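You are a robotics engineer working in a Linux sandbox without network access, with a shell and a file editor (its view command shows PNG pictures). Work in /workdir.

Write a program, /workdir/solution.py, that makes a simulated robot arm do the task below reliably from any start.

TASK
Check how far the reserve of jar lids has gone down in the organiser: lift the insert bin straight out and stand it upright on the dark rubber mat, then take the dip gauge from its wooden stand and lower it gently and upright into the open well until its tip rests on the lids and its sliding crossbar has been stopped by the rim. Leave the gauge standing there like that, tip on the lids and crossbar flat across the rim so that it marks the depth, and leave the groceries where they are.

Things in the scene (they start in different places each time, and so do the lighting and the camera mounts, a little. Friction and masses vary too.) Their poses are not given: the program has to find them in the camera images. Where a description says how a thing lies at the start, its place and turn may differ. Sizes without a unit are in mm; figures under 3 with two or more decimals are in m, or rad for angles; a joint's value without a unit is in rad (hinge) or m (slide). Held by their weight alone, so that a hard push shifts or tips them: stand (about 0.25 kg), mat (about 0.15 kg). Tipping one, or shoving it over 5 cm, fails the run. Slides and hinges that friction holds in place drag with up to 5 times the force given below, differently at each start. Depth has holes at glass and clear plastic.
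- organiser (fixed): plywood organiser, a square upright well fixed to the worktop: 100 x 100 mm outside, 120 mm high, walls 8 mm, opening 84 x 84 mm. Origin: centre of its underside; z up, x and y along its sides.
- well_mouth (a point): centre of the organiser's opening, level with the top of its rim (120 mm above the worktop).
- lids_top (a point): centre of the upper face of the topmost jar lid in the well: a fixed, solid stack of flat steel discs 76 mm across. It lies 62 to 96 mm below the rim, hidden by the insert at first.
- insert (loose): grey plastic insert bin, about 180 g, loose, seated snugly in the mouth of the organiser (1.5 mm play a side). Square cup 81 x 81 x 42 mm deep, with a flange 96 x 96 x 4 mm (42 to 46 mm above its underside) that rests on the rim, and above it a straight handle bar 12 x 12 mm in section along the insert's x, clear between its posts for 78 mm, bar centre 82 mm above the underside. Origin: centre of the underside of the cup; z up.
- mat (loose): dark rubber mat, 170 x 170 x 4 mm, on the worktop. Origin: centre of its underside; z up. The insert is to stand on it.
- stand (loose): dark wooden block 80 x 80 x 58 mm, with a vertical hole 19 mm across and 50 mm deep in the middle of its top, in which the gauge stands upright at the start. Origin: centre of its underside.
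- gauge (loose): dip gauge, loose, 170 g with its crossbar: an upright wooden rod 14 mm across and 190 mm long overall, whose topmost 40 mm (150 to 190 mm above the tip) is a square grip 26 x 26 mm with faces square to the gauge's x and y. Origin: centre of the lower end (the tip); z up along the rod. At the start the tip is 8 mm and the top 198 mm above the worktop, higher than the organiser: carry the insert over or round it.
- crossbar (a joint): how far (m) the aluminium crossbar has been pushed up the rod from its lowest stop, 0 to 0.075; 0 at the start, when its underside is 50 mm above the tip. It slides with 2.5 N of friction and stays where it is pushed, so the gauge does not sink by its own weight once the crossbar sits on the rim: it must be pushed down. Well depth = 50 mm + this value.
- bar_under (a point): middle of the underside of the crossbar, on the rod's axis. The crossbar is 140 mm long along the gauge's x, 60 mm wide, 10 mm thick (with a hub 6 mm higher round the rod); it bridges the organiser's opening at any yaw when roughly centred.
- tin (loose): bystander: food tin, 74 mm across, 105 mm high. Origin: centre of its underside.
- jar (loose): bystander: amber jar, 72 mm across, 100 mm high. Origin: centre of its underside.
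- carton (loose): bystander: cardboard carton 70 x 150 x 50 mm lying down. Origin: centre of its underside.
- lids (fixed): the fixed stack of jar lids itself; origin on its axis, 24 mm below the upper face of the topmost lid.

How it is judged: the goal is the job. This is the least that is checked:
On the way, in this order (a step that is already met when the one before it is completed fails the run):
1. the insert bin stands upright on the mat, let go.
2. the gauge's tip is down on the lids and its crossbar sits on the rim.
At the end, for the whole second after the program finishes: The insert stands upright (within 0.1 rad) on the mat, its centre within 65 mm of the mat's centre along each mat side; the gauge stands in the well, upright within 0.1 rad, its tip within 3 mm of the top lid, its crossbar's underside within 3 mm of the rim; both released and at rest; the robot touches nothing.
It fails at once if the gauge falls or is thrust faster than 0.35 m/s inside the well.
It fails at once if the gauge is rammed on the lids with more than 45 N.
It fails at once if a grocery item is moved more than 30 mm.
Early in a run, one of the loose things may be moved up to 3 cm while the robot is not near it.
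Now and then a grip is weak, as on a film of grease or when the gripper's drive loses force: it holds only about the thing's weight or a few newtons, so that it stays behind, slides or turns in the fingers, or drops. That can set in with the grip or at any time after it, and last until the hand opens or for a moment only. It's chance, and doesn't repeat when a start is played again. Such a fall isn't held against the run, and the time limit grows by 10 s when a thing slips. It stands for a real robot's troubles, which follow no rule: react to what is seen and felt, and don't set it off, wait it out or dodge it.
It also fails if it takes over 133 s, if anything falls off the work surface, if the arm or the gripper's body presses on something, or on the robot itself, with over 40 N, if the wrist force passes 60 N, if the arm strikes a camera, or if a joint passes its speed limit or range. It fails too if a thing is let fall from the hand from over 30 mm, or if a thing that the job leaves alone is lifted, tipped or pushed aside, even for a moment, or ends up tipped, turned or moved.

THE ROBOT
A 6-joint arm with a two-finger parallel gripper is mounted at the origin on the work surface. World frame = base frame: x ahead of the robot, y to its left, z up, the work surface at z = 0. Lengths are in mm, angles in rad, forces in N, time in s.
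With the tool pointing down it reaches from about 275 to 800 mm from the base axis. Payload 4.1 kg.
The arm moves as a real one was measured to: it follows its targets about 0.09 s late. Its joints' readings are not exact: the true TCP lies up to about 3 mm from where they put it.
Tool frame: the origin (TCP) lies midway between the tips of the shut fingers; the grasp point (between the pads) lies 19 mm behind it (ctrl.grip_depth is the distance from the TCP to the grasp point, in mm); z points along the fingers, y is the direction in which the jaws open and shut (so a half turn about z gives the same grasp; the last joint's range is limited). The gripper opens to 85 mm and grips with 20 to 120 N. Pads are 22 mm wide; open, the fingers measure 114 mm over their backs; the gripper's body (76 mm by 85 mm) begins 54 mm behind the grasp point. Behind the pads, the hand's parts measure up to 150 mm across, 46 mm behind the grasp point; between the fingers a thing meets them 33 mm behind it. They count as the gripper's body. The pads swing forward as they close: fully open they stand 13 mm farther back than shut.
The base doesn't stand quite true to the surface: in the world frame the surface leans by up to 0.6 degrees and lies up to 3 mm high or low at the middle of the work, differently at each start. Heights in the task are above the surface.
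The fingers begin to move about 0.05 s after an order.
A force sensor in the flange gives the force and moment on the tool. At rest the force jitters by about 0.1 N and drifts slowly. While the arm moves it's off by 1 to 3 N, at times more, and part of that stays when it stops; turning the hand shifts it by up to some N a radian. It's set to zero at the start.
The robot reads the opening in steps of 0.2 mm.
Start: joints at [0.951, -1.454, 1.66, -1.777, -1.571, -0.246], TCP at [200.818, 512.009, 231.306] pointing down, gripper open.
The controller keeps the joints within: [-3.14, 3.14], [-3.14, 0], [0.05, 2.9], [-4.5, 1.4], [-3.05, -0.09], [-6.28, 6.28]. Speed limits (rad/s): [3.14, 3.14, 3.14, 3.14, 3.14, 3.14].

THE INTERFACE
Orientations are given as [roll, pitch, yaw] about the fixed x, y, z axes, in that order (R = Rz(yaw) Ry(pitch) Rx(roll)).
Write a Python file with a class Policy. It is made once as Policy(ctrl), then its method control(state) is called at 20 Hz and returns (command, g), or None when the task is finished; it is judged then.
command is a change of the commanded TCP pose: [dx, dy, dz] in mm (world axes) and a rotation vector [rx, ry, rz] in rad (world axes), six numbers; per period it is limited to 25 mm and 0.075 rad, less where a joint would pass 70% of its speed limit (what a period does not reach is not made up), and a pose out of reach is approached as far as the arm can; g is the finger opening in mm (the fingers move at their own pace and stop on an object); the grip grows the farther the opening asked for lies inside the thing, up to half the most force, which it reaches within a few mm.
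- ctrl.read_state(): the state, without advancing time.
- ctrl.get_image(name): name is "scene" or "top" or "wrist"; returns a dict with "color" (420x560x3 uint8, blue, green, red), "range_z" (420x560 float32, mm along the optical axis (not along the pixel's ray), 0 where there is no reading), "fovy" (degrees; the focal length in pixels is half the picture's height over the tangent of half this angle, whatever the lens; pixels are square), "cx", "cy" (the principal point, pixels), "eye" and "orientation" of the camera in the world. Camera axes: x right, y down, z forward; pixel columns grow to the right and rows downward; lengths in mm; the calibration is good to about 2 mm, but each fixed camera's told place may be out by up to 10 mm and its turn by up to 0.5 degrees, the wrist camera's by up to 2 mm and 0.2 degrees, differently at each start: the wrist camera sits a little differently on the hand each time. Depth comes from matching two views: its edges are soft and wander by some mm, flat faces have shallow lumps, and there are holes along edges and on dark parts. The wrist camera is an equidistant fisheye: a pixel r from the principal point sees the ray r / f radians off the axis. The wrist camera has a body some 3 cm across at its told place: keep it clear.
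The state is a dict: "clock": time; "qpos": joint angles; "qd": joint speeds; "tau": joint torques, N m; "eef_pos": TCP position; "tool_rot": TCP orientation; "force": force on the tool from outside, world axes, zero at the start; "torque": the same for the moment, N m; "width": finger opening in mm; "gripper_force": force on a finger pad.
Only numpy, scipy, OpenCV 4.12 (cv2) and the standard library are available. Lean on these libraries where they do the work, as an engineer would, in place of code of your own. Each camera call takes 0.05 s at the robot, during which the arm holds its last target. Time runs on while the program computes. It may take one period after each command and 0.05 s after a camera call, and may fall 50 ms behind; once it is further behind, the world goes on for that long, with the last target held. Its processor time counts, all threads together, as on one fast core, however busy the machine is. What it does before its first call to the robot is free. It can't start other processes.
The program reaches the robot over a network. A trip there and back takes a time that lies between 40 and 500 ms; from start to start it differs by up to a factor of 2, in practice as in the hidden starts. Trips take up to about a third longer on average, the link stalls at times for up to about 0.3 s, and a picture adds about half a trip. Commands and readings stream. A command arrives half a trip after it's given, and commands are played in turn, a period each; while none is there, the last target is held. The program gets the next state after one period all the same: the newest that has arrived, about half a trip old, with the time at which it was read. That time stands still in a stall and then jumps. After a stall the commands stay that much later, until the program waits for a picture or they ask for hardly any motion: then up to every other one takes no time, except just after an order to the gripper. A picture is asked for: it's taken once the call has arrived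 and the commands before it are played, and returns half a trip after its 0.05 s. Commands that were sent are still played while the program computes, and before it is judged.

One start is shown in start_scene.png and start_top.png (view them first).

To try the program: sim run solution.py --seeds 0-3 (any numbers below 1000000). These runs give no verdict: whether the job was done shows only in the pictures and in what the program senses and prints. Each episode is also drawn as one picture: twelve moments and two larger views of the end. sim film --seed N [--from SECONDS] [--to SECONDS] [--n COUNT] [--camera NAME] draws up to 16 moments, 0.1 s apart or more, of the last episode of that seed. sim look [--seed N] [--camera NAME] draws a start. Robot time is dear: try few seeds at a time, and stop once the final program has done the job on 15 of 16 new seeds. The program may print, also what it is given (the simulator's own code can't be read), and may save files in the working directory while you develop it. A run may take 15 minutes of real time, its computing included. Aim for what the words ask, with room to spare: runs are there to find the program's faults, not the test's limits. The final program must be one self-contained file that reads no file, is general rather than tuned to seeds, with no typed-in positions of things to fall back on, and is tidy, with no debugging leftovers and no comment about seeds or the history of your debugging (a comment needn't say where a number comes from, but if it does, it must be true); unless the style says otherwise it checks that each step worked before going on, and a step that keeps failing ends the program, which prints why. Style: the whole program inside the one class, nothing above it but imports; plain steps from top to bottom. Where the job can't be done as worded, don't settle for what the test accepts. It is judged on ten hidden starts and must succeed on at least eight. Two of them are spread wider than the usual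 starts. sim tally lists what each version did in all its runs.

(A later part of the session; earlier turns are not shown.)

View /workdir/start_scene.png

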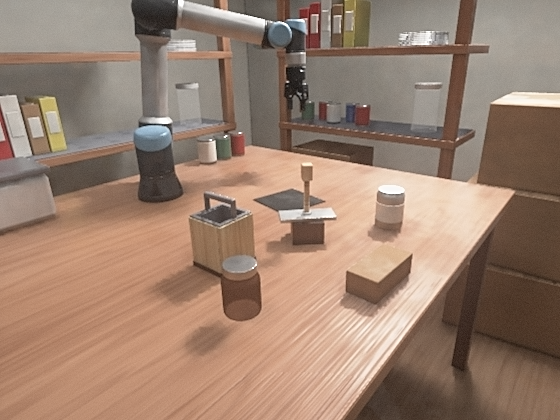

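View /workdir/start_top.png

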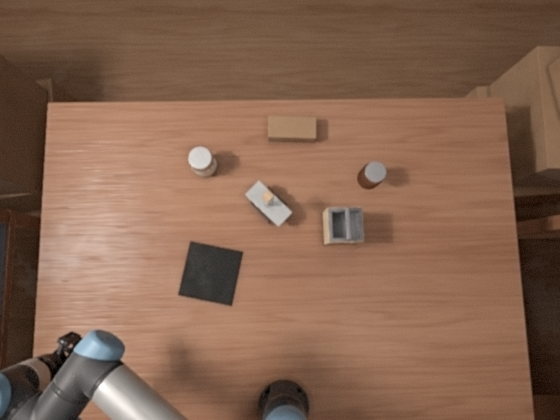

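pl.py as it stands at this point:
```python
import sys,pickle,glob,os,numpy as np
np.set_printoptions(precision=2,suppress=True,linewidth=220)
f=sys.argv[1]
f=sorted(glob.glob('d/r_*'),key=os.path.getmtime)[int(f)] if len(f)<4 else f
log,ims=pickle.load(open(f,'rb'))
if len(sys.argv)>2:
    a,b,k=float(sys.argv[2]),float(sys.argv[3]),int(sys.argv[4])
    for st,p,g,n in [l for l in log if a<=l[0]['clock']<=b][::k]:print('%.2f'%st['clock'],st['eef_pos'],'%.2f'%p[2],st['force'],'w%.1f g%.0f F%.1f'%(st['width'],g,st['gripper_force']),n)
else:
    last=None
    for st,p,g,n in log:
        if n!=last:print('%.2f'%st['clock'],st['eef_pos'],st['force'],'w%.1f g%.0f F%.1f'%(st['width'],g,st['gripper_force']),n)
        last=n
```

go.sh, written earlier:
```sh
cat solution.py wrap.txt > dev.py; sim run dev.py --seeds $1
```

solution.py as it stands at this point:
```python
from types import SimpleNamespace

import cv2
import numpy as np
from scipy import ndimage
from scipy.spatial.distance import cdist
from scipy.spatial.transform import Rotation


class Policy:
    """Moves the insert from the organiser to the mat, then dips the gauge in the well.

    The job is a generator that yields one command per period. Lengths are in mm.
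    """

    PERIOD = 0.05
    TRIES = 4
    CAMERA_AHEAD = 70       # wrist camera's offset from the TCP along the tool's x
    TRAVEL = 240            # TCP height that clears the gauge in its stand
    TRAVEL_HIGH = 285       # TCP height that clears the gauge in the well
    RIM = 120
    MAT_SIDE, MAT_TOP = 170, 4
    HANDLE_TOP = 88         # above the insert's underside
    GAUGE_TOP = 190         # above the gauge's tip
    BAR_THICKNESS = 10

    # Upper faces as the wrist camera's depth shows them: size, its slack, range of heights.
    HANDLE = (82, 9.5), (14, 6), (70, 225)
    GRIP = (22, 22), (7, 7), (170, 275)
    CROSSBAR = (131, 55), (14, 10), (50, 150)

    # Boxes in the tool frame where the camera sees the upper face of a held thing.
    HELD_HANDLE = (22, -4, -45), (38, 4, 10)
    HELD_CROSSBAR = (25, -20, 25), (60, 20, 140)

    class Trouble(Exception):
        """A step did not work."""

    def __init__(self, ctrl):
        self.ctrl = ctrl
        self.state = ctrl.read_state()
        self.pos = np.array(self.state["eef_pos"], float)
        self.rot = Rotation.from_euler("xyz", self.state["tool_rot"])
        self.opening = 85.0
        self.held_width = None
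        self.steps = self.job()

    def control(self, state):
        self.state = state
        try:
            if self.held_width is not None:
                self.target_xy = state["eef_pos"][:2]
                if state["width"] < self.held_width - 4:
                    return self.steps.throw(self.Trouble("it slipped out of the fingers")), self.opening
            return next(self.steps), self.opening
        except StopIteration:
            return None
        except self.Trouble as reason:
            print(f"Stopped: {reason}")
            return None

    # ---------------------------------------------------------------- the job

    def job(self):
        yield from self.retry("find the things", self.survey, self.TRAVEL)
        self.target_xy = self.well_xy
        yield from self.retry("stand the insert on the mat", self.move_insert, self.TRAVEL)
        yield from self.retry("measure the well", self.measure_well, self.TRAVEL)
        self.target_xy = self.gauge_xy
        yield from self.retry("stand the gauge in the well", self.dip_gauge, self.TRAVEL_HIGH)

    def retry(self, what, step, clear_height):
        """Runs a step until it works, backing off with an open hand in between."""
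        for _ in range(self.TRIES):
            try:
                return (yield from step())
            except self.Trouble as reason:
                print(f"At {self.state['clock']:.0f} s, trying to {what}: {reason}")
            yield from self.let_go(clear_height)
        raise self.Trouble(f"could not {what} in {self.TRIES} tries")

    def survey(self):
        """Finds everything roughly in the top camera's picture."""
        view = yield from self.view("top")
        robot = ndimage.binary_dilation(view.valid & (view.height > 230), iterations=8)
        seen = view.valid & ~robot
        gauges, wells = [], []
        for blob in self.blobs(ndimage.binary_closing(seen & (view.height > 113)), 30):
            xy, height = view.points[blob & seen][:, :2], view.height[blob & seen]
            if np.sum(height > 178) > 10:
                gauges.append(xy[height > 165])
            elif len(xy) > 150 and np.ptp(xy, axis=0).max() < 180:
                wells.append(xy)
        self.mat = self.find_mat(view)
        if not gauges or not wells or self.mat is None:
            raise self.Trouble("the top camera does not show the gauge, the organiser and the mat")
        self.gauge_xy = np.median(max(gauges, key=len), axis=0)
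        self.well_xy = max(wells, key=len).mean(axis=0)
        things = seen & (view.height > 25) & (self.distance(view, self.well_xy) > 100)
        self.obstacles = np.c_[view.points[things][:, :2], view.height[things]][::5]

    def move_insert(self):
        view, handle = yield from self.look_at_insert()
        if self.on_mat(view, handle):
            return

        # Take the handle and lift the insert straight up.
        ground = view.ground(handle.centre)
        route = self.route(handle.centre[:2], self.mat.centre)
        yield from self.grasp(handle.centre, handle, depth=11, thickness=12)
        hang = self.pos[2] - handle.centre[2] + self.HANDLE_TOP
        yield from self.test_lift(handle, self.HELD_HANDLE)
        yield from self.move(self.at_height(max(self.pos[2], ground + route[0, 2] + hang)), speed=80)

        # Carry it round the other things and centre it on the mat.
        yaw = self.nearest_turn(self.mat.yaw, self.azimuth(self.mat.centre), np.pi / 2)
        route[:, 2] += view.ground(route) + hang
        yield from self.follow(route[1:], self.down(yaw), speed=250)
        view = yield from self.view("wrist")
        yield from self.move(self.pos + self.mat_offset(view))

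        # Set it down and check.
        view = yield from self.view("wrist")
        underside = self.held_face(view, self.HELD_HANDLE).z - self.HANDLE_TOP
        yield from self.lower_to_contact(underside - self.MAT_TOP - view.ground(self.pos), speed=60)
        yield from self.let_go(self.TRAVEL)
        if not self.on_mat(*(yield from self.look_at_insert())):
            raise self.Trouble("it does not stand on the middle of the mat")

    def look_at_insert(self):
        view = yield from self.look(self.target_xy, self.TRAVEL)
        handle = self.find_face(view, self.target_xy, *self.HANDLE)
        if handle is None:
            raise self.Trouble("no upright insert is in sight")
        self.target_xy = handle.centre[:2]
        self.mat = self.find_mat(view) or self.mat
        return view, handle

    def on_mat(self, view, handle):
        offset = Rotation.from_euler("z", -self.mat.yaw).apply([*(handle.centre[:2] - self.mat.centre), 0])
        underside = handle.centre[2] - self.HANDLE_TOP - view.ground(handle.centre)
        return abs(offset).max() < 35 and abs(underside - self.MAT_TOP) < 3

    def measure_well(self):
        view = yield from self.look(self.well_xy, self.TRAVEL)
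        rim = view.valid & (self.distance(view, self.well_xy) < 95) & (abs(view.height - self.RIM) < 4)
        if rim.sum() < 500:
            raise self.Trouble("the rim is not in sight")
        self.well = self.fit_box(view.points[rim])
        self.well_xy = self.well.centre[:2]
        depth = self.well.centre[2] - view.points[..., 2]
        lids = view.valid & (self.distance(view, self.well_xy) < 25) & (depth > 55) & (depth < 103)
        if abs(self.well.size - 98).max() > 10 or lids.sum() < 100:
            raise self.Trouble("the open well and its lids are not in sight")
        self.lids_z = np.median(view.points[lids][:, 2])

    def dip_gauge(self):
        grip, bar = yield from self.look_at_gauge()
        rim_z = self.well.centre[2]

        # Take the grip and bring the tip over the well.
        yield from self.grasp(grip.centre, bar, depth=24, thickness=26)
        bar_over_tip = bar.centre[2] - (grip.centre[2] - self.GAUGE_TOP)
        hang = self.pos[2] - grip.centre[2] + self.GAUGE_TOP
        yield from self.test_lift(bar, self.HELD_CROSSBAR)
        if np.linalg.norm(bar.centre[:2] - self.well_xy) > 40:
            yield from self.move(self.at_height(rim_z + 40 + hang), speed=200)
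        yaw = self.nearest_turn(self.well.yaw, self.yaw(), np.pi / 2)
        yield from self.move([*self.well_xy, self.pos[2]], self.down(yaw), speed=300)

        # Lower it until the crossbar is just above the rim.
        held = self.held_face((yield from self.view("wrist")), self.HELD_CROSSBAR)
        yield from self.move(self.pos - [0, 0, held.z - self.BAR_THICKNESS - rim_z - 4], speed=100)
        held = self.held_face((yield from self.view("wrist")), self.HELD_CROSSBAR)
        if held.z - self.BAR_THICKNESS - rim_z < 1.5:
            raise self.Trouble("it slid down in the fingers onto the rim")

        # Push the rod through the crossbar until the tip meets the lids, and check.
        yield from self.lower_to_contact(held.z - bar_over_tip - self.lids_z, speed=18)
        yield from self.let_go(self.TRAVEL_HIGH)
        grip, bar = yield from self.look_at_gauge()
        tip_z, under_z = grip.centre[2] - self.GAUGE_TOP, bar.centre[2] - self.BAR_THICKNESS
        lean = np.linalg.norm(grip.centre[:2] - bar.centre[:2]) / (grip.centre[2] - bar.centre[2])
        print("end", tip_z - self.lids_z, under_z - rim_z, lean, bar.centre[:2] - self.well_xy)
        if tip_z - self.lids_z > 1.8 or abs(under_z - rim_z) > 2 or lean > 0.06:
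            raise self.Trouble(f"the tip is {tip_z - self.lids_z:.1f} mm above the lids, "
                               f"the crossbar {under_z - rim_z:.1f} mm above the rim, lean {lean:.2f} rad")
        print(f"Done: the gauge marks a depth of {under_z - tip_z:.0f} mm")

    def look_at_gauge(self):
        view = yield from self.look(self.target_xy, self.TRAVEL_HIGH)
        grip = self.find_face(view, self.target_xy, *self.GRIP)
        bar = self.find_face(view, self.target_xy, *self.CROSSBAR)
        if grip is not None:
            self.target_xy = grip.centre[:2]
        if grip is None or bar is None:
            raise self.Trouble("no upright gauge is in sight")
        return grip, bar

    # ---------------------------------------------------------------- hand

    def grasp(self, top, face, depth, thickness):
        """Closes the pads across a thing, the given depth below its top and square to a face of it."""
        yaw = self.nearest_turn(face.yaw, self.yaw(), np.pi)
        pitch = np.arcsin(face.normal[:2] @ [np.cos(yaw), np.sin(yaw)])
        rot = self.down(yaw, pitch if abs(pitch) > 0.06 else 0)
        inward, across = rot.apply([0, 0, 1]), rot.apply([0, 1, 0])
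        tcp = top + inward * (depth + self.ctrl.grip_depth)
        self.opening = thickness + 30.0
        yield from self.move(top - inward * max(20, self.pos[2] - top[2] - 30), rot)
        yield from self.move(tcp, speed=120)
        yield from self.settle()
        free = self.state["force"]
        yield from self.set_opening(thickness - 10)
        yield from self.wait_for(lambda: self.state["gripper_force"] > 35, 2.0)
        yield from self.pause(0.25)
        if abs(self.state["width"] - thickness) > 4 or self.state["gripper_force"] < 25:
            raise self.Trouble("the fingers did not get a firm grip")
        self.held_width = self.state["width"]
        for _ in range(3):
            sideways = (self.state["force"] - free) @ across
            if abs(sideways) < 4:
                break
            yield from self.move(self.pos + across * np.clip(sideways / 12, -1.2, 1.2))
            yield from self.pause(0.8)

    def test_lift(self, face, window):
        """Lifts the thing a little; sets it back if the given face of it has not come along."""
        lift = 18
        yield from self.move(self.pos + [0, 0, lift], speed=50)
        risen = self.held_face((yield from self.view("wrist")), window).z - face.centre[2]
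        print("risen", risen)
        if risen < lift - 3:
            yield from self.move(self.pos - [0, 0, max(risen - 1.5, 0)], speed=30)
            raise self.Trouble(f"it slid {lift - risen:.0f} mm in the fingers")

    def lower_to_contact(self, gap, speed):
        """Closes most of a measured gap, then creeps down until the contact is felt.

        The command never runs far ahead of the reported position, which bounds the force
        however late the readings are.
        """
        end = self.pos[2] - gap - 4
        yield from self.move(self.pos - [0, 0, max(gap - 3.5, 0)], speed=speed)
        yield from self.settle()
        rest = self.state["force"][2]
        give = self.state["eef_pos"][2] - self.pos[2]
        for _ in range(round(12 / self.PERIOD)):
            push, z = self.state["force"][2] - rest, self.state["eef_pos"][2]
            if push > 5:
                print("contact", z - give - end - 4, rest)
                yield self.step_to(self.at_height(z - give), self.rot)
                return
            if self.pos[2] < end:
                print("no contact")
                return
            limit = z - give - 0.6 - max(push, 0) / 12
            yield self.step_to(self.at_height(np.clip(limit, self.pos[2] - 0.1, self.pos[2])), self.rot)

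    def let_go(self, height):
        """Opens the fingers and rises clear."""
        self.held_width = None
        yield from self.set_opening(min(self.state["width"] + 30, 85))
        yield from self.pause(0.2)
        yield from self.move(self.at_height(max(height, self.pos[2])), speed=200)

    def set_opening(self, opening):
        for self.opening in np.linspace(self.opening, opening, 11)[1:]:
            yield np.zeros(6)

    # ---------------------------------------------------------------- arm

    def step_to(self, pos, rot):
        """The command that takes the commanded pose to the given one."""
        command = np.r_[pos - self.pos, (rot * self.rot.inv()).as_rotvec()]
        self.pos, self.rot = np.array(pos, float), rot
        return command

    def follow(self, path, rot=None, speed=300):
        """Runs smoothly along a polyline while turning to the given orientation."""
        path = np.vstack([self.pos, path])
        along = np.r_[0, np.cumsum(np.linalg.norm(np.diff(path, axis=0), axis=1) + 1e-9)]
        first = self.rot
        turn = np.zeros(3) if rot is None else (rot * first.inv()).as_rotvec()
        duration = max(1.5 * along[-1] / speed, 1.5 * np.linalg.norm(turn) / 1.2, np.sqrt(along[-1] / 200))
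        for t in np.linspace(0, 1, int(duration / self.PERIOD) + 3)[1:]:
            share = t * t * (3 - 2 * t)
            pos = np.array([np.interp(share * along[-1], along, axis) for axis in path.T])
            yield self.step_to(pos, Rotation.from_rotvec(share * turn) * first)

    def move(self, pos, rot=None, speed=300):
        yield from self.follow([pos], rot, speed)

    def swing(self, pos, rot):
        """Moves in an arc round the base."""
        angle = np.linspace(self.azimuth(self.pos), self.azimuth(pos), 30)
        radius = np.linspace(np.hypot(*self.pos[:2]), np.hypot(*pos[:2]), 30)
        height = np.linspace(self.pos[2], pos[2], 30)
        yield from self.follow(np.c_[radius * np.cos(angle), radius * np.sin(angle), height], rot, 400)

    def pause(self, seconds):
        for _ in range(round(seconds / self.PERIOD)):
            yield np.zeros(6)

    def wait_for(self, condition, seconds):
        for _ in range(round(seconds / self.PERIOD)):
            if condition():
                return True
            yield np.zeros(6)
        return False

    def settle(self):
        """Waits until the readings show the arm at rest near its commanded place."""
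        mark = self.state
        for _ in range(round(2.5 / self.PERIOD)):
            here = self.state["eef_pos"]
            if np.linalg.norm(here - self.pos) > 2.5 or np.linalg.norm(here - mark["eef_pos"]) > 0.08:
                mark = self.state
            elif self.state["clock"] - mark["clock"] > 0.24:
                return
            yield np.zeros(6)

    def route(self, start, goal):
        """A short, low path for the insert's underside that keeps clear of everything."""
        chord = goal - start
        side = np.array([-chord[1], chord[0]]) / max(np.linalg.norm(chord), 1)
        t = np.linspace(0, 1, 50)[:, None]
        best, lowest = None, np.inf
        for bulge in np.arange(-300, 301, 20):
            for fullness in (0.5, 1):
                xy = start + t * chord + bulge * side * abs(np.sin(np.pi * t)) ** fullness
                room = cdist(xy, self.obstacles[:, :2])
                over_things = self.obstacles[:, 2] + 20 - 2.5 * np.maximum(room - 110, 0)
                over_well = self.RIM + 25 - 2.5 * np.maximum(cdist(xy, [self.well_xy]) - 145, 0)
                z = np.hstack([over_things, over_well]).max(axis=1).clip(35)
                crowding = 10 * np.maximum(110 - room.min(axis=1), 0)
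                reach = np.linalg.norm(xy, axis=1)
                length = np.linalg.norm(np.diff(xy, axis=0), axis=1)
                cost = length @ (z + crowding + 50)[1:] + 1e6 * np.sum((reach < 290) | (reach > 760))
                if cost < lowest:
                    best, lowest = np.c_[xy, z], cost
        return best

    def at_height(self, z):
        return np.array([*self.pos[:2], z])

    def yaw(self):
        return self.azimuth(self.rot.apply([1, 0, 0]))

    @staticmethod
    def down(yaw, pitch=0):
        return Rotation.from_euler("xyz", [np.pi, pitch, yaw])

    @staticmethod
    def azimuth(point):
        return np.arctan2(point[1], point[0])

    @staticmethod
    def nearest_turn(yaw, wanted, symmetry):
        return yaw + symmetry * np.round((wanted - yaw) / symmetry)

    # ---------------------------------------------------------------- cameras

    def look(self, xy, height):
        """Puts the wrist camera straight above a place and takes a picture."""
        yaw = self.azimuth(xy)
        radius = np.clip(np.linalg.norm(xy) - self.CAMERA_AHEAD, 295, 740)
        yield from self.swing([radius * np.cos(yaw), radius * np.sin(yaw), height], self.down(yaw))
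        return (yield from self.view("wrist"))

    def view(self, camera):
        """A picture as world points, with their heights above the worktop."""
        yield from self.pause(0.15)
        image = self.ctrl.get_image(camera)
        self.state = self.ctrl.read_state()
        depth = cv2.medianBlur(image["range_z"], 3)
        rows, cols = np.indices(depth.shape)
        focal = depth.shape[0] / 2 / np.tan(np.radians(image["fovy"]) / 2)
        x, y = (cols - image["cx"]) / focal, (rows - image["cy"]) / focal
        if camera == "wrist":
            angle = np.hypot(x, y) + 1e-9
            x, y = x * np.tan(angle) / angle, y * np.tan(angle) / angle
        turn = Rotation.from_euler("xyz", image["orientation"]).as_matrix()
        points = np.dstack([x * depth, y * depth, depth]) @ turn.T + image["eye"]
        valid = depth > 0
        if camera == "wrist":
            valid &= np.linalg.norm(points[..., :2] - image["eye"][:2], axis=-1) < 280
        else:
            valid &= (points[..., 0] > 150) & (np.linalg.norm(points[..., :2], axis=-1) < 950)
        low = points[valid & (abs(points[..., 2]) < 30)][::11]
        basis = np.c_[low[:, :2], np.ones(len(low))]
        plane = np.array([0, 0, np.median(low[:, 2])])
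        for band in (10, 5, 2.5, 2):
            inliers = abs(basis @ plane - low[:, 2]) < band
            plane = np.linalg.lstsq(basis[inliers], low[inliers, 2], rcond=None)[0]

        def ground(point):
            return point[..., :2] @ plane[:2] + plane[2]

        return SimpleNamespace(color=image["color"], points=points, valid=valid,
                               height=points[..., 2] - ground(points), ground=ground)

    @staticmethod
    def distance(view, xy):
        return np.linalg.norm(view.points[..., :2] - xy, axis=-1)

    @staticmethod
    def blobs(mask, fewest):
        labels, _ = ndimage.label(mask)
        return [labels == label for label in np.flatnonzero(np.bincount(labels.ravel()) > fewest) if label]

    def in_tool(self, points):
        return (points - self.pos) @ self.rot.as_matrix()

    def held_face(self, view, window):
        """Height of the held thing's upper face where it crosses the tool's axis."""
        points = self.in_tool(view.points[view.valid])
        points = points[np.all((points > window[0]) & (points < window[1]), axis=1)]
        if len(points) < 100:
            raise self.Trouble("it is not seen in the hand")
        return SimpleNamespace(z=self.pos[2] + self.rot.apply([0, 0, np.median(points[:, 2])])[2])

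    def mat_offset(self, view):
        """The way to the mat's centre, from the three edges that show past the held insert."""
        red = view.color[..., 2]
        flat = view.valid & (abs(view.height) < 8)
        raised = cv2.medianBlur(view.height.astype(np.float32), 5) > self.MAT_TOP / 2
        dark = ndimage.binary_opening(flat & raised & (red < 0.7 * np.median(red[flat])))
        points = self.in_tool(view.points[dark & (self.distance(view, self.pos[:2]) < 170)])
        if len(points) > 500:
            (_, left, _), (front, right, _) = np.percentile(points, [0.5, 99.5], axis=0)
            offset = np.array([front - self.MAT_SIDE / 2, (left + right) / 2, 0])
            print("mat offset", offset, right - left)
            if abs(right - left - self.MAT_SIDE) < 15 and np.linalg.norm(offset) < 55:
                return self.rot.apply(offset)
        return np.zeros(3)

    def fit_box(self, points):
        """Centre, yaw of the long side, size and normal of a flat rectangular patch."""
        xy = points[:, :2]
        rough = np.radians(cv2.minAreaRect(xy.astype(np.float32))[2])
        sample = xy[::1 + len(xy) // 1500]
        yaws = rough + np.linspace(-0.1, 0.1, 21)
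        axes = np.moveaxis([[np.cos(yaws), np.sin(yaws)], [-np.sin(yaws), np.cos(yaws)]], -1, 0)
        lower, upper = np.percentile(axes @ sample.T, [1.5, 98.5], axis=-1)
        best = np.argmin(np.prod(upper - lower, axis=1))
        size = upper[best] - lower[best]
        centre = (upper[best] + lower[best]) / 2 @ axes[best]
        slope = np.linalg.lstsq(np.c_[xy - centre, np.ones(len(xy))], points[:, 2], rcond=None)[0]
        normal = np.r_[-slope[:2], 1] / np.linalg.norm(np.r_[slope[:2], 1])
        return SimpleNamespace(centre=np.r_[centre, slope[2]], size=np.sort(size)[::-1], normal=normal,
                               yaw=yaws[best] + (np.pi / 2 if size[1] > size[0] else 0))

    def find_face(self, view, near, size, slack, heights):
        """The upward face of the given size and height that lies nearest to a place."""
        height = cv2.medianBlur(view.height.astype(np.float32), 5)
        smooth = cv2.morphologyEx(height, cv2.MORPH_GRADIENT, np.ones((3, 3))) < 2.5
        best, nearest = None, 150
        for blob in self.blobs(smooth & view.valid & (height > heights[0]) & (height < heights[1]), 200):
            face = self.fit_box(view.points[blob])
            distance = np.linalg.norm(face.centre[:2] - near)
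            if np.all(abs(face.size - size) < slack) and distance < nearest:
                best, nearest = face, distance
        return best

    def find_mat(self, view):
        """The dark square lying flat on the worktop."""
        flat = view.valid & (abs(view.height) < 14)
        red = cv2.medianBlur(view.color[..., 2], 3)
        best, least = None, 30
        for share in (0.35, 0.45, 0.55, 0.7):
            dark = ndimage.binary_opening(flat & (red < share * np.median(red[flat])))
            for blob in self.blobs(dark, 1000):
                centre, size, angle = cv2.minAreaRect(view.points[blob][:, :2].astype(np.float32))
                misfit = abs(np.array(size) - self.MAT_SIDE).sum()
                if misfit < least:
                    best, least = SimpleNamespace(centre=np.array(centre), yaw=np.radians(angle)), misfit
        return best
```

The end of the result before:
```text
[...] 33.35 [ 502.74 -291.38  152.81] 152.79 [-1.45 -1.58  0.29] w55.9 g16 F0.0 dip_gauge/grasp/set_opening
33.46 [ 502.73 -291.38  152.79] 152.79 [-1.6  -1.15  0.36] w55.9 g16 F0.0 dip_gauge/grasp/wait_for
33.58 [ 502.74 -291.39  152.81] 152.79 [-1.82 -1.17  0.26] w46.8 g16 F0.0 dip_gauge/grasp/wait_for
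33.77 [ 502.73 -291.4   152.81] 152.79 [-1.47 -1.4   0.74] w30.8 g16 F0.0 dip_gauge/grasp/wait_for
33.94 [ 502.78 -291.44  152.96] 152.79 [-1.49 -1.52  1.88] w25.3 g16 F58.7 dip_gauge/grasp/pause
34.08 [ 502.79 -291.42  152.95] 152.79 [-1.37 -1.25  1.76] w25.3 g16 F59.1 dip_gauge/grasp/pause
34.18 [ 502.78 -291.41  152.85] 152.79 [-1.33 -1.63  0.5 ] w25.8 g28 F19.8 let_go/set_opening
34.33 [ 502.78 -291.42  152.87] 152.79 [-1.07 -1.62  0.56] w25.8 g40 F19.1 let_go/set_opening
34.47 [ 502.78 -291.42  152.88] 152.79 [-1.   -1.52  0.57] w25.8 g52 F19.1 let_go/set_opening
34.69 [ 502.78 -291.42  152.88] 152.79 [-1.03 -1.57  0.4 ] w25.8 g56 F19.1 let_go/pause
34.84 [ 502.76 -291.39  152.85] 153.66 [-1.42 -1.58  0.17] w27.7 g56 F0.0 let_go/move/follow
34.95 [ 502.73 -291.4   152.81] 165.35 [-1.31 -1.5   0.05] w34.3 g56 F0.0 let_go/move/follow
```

```bash
cd /workdir; python3 - <<'E'
s=open('solution.py').read()
s=s.replace("""        normal = np.r_[-slope[:2], 1]""","""        z = np.median(points[:, 2] - (xy - centre) @ slope[:2])
        normal = np.r_[-slope[:2], 1]""").replace("np.r_[centre, slope[2]]","np.r_[centre, z]")
s=s.replace("end = self.pos[2] - gap - 4","end = self.pos[2] - gap - 6").replace("z - give - end - 4","z - give - end - 6")
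open('solution.py','w').write(s)
E
sh go.sh 10-15
```

```text
seed 10: ran (53.34 s, 0.11 s of it while the program computed)
  peaks (forces smoothed over 0.04 s; joint_speed as a share of its limit): {'wrist_N': 11.89, 'joint_speed': 0.34}
  printed:
    risen 17.434846480037407
    mat offset [-0.02 21.34  0.  ] 167.5546238052099
    contact -0.1429467120302661 -1.381447188582243
    risen 17.38987565346548
    no contact
    end -0.1010862148017111 0.6573693208066516 0.0068179798882038855 [2.69 1.7 ]
    Done: the gauge marks a depth of 65 mm
    /workdir/d/r_21562995095.pkl
seed 11: ran (47.85 s, 0.12 s of it while the program computed)
  peaks (forces smoothed over 0.04 s; joint_speed as a share of its limit): {'wrist_N': 19.32, 'joint_speed': 0.36}
  printed:
    risen 17.74268996765707
    mat offset [ -6.16 -24.26   0.  ] 165.8608090909176
    contact 0.10853180366738968 0.34344893404653054
    risen 17.642500812686144
    contact -1.0266964772235951 7.151564399938144
    end -0.2690032313884103 0.6217475922584299 0.012317524184598064 [ 0.37 -1.57]
    Done: the gauge marks a depth of 69 mm
    /workdir/d/r_21563005261.pkl
seed 12: ran (53.83 s, 0.11 s of it while the program computed)
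  peaks (forces smoothed over 0.04 s; joint_speed as a share of its limit): {'wrist_N': 21.0, 'joint_speed': 0.35}
  printed:
    risen 17.329220608308503
    mat offset [ -0.87 -16.26   0.  ] 165.3935756459207
    contact 0.028066769997224128 -2.224556078419421
    risen 17.078320005055517
    contact -1.8032607636496891 5.49072850084502
    end -0.7896866005994241 1.0169391172676114 0.010866709455240374 [ 1.41 -0.63]
    Done: the gauge marks a depth of 82 mm
    /workdir/d/r_21563050927.pkl
seed 13: ran (61.81 s, 0.11 s of it while the program computed)
  peaks (forces smoothed over 0.04 s; joint_speed as a share of its limit): {'wrist_N': 15.3, 'joint_speed': 0.35}
  printed:
    risen 16.931613911165016
    mat offset [-35.58   0.48   0.  ] 167.9928405520812
    contact -0.3884234568384386 -0.8045844131693581
    risen 16.990532220029237
    contact -1.7584679099951472 4.062947435719892
    end -0.6862102114246511 0.7527631268235808 0.009570546236539256 [ 0.86 -0.92]
    Done: the gauge marks a depth of 83 mm
    /workdir/d/r_21563149578.pkl
seed 14: ran (57.93 s, 0.16 s of it while the program computed)
  peaks (forces smoothed over 0.04 s; joint_speed as a share of its limit): {'wrist_N': 25.04, 'joint_speed': 0.34}
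  printed:
    risen 17.167687104670932
    mat offset [19.57 19.08  0.  ] 165.9656931817017
    contact -0.46245554475756023 -2.112038278597708
    risen 17.128615458492163
    contact -2.2544865593143584 10.364113205414531
    end -0.8660191320726369 0.7866751289400469 0.01509338276554548 [1.73 1.02]
    Done: the gauge marks a depth of 89 mm
    /workdir/d/r_21679432343.pkl
seed 15: ran (47.58 s, 0.13 s of it while the program computed)
  peaks (forces smoothed over 0.04 s; joint_speed as a share of its limit): {'wrist_N': 20.72, 'joint_speed': 0.4}
  printed:
    risen 17.628587426629053
    mat offset [ 18.74 -17.17   0.  ] 166.2910788597616
    contact -0.09614750610049327 -0.9395580088535739
    risen 18.094815319023198
    contact -1.1158091862482706 9.570798049966308
    end -0.1756827910584775 0.6841482191991304 0.014129223906589265 [-0.03  3.05]
    Done: the gauge marks a depth of 66 mm
    /workdir/d/r_21680780187.pkl
seed 10 drawn, picture: /workdir/pics/film_16_10.png
seed 11 drawn, picture: /workdir/pics/film_16_11.png
seed 12 drawn, picture: /workdir/pics/film_16_12.png
seed 13 drawn, picture: /workdir/pics/film_16_13.png
seed 14 drawn, picture: /workdir/pics/film_16_14.png
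seed 15 drawn, picture: /workdir/pics/film_16_15.png
6 run
```

```bash
cd /workdir; python3 pl.py d/r_21562995095.pkl 38 52 5; cat > ev.py <<'E'
import sys,pickle,glob,os,numpy as np
for f in sorted(glob.glob('d/r_*'),key=os.path.getmtime)[-int(sys.argv[1]):]:
    log,_=pickle.load(open(f,'rb'))
    h=[(round(st['clock'],1),round(st['gripper_force']),n) for st,p,g,n in log if g<17 and 'grasp' not in n and st['gripper_force']<50]
    print(f,len(h),h[:1],h[-1:])
E
python3 ev.py 9
```

View /workdir/pics/film_16_13.png

```text
38.17 [ 432.69 -345.78  308.16] 306.97 [ 1.71  1.48 -1.56] w25.5 g16 F45.6 dip_gauge/move/follow
38.45 [ 432.68 -345.78  308.17] 294.02 [ 1.77  1.45 -1.59] w25.5 g16 F45.6 dip_gauge/move/follow
38.69 [ 432.72 -345.81  304.22] 272.59 [ 1.65  0.53 -1.99] w25.5 g16 F45.6 dip_gauge/move/follow
38.94 [ 432.7  -345.82  288.29] 249.20 [ 1.35  1.35 -1.15] w25.5 g16 F45.6 dip_gauge/move/follow
39.14 [ 432.7  -345.8   270.43] 230.38 [ 1.22  0.6  -1.23] w25.5 g16 F45.6 dip_gauge/move/follow
39.42 [ 432.66 -345.73  245.42] 222.65 [ 2.19  1.62 -1.42] w25.5 g16 F45.6 dip_gauge/move/follow
40.14 [ 432.67 -345.74  222.53] 222.40 [ 1.32  0.9  -1.63] w25.5 g16 F45.6 dip_gauge/lower_to_contact/move/follow
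40.38 [ 432.68 -345.75  222.52] 219.97 [ 1.61  0.89 -1.43] w25.5 g16 F45.6 dip_gauge/lower_to_contact/move/follow
40.67 [ 432.67 -345.76  221.4 ] 216.05 [ 1.23  1.08 -0.82] w25.5 g16 F45.6 dip_gauge/lower_to_contact/move/follow
40.92 [ 432.69 -345.79  218.47] 212.00 [0.27 1.3  3.21] w25.5 g16 F46.2 dip_gauge/lower_to_contact/move/follow
41.16 [ 432.73 -345.88  214.96] 209.16 [0.1  1.28 3.55] w25.5 g16 F45.7 dip_gauge/lower_to_contact/move/follow
41.41 [ 432.73 -345.87  211.17] 208.61 [-0.02  1.07  2.8 ] w25.5 g16 F45.6 dip_gauge/lower_to_contact/settle
41.66 [ 432.71 -345.86  209.04] 208.61 [0.25 1.45 2.85] w25.5 g16 F45.6 dip_gauge/lower_to_contact/settle
41.87 [ 432.74 -345.87  208.85] 208.61 [0.8  1.48 2.95] w25.5 g16 F45.6 dip_gauge/lower_to_contact/settle
42.17 [ 432.74 -345.86  208.83] 208.21 [0.28 1.12 3.18] w25.5 g16 F45.6 dip_gauge/lower_to_contact
42.38 [ 432.74 -345.87  208.81] 207.96 [0.61 1.06 3.03] w25.5 g16 F45.6 dip_gauge/lower_to_contact
42.67 [ 432.74 -345.86  208.34] 207.54 [0.44 1.29 3.09] w25.5 g16 F45.6 dip_gauge/lower_to_contact
42.88 [ 432.73 -345.88  208.19] 207.34 [0.06 1.2  3.05] w25.5 g16 F45.6 dip_gauge/lower_to_contact
43.12 [ 432.73 -345.88  207.75] 206.87 [0.17 1.2  3.4 ] w25.5 g16 F45.6 dip_gauge/lower_to_contact
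43.42 [ 432.73 -345.86  207.43] 206.58 [0.31 1.14 3.32] w25.5 g16 F45.6 dip_gauge/lower_to_contact
43.68 [ 432.73 -345.87  207.  ] 206.14 [0.42 0.96 3.18] w25.5 g16 F45.6 dip_gauge/lower_to_contact
43.92 [ 432.73 -345.86  206.68] 205.84 [0.81 0.77 3.16] w25.5 g16 F45.6 dip_gauge/lower_to_contact
44.16 [ 432.73 -345.88  206.34] 205.45 [0.61 1.1  3.57] w25.5 g16 F45.6 dip_gauge/lower_to_contact
44.41 [ 432.73 -345.88  205.98] 205.11 [0.62 0.83 3.2 ] w25.5 g16 F45.6 dip_gauge/lower_to_contact
44.67 [ 432.74 -345.87  205.61] 204.75 [0.51 1.08 3.11] w25.5 g16 F45.6 dip_gauge/lower_to_contact
44.92 [ 432.73 -345.88  205.25] 204.38 [0.45 0.73 3.31] w25.5 g16 F45.6 dip_gauge/lower_to_contact
45.17 [ 432.74 -345.87  204.9 ] 204.05 [0.7  1.57 3.02] w25.5 g16 F45.6 dip_gauge/lower_to_contact
45.42 [ 432.73 -345.88  204.54] 203.69 [0.86 1.36 3.06] w25.5 g16 F45.6 dip_gauge/lower_to_contact
45.67 [ 432.75 -345.88  204.27] 203.39 [1.12 1.53 3.41] w25.5 g16 F45.8 dip_gauge/lower_to_contact
45.92 [ 432.82 -345.9   203.9 ] 203.00 [1.67 1.24 3.68] w25.5 g16 F45.7 dip_gauge/lower_to_contact
46.17 [ 432.82 -345.92  203.65] 202.74 [1.43 1.01 3.8 ] w25.5 g16 F45.6 dip_gauge/lower_to_contact
46.43 [ 432.84 -345.93  203.24] 202.32 [1.68 0.78 3.87] w25.5 g16 F45.6 dip_gauge/lower_to_contact
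46.67 [ 432.84 -345.92  202.95] 202.02 [1.74 0.78 3.94] w25.5 g16 F45.6 dip_gauge/lower_to_contact
46.88 [ 432.84 -345.91  202.65] 201.74 [1.82 0.93 3.69] w25.5 g16 F45.6 dip_gauge/lower_to_contact
47.18 [ 432.85 -345.92  202.25] 201.37 [2.06 1.33 3.7 ] w25.5 g16 F45.6 dip_gauge/lower_to_contact
47.36 [ 432.84 -345.91  202.06] 201.15 [1.79 1.37 3.69] w25.5 g16 F45.6 dip_gauge/lower_to_contact
47.67 [ 432.85 -345.92  201.64] 200.72 [1.54 1.47 4.15] w25.5 g16 F45.6 dip_gauge/lower_to_contact
47.92 [ 432.86 -345.9   201.36] 200.42 [1.27 1.34 4.12] w25.5 g16 F45.6 dip_gauge/lower_to_contact
48.12 [ 432.84 -345.91  201.04] 200.16 [1.48 1.16 3.4 ] w25.5 g16 F45.6 dip_gauge/lower_to_contact
48.40 [ 432.84 -345.91  200.74] 199.81 [1.5  1.47 4.02] w25.5 g16 F45.6 dip_gauge/lower_to_contact
48.67 [ 432.84 -345.91  200.42] 199.52 [1.28 1.1  3.78] w25.5 g16 F45.6 dip_gauge/lower_to_contact
48.93 [ 432.85 -345.92  200.05] 199.16 [1.76 0.96 3.51] w25.5 g16 F45.6 dip_gauge/lower_to_contact
49.18 [ 432.85 -345.91  199.7 ] 199.04 [1.41 1.22 3.56] w25.5 g28 F45.6 dip_gauge/let_go/set_opening
49.42 [ 432.83 -345.92  199.43] 199.04 [1.35 1.26 3.68] w25.5 g48 F45.7 dip_gauge/let_go/set_opening
49.67 [ 432.71 -345.81  199.07] 199.04 [1.84 0.76 0.26] w34.2 g56 F0.0 dip_gauge/let_go/pause
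49.93 [ 432.71 -345.82  199.05] 214.12 [1.73 0.8  0.28] w55.1 g56 F0.0 dip_gauge/let_go/move/follow
50.18 [ 432.67 -345.75  199.42] 254.74 [ 1.41  0.76 -0.7 ] w55.4 g56 F0.0 dip_gauge/let_go/move/follow
50.42 [ 432.68 -345.77  220.97] 283.90 [ 1.2   1.67 -0.51] w55.4 g56 F0.0 dip_gauge/let_go/move/follow
50.68 [ 432.79 -345.9   263.22] 285.00 [1.69 0.44 0.08] w55.4 g56 F0.0 dip_gauge/look_at_gauge/look/swing/follow
50.88 [ 432.8  -345.94  283.57] 285.00 [1.66 0.62 0.58] w55.4 g56 F0.0 dip_gauge/look_at_gauge/look/swing/follow
51.12 [ 420.4  -336.04  284.86] 285.00 [2.03 0.02 0.11] w55.4 g56 F0.0 dip_gauge/look_at_gauge/look/view/pause
d/r_21383263051.pkl 0 [] []
d/r_21383262729.pkl 0 [] []
d/r_21383263138.pkl 0 [] []
d/r_21563050927.pkl 0 [] []
d/r_21563005261.pkl 0 [] []
d/r_21562995095.pkl 277 [(33.8, 47, 'dip_gauge/test_lift/move/follow')] [(49.0, 46, 'dip_gauge/lower_to_contact')]
d/r_21563149578.pkl 0 [] []
d/r_21680780187.pkl 0 [] []
d/r_21679432343.pkl 0 [] []
```

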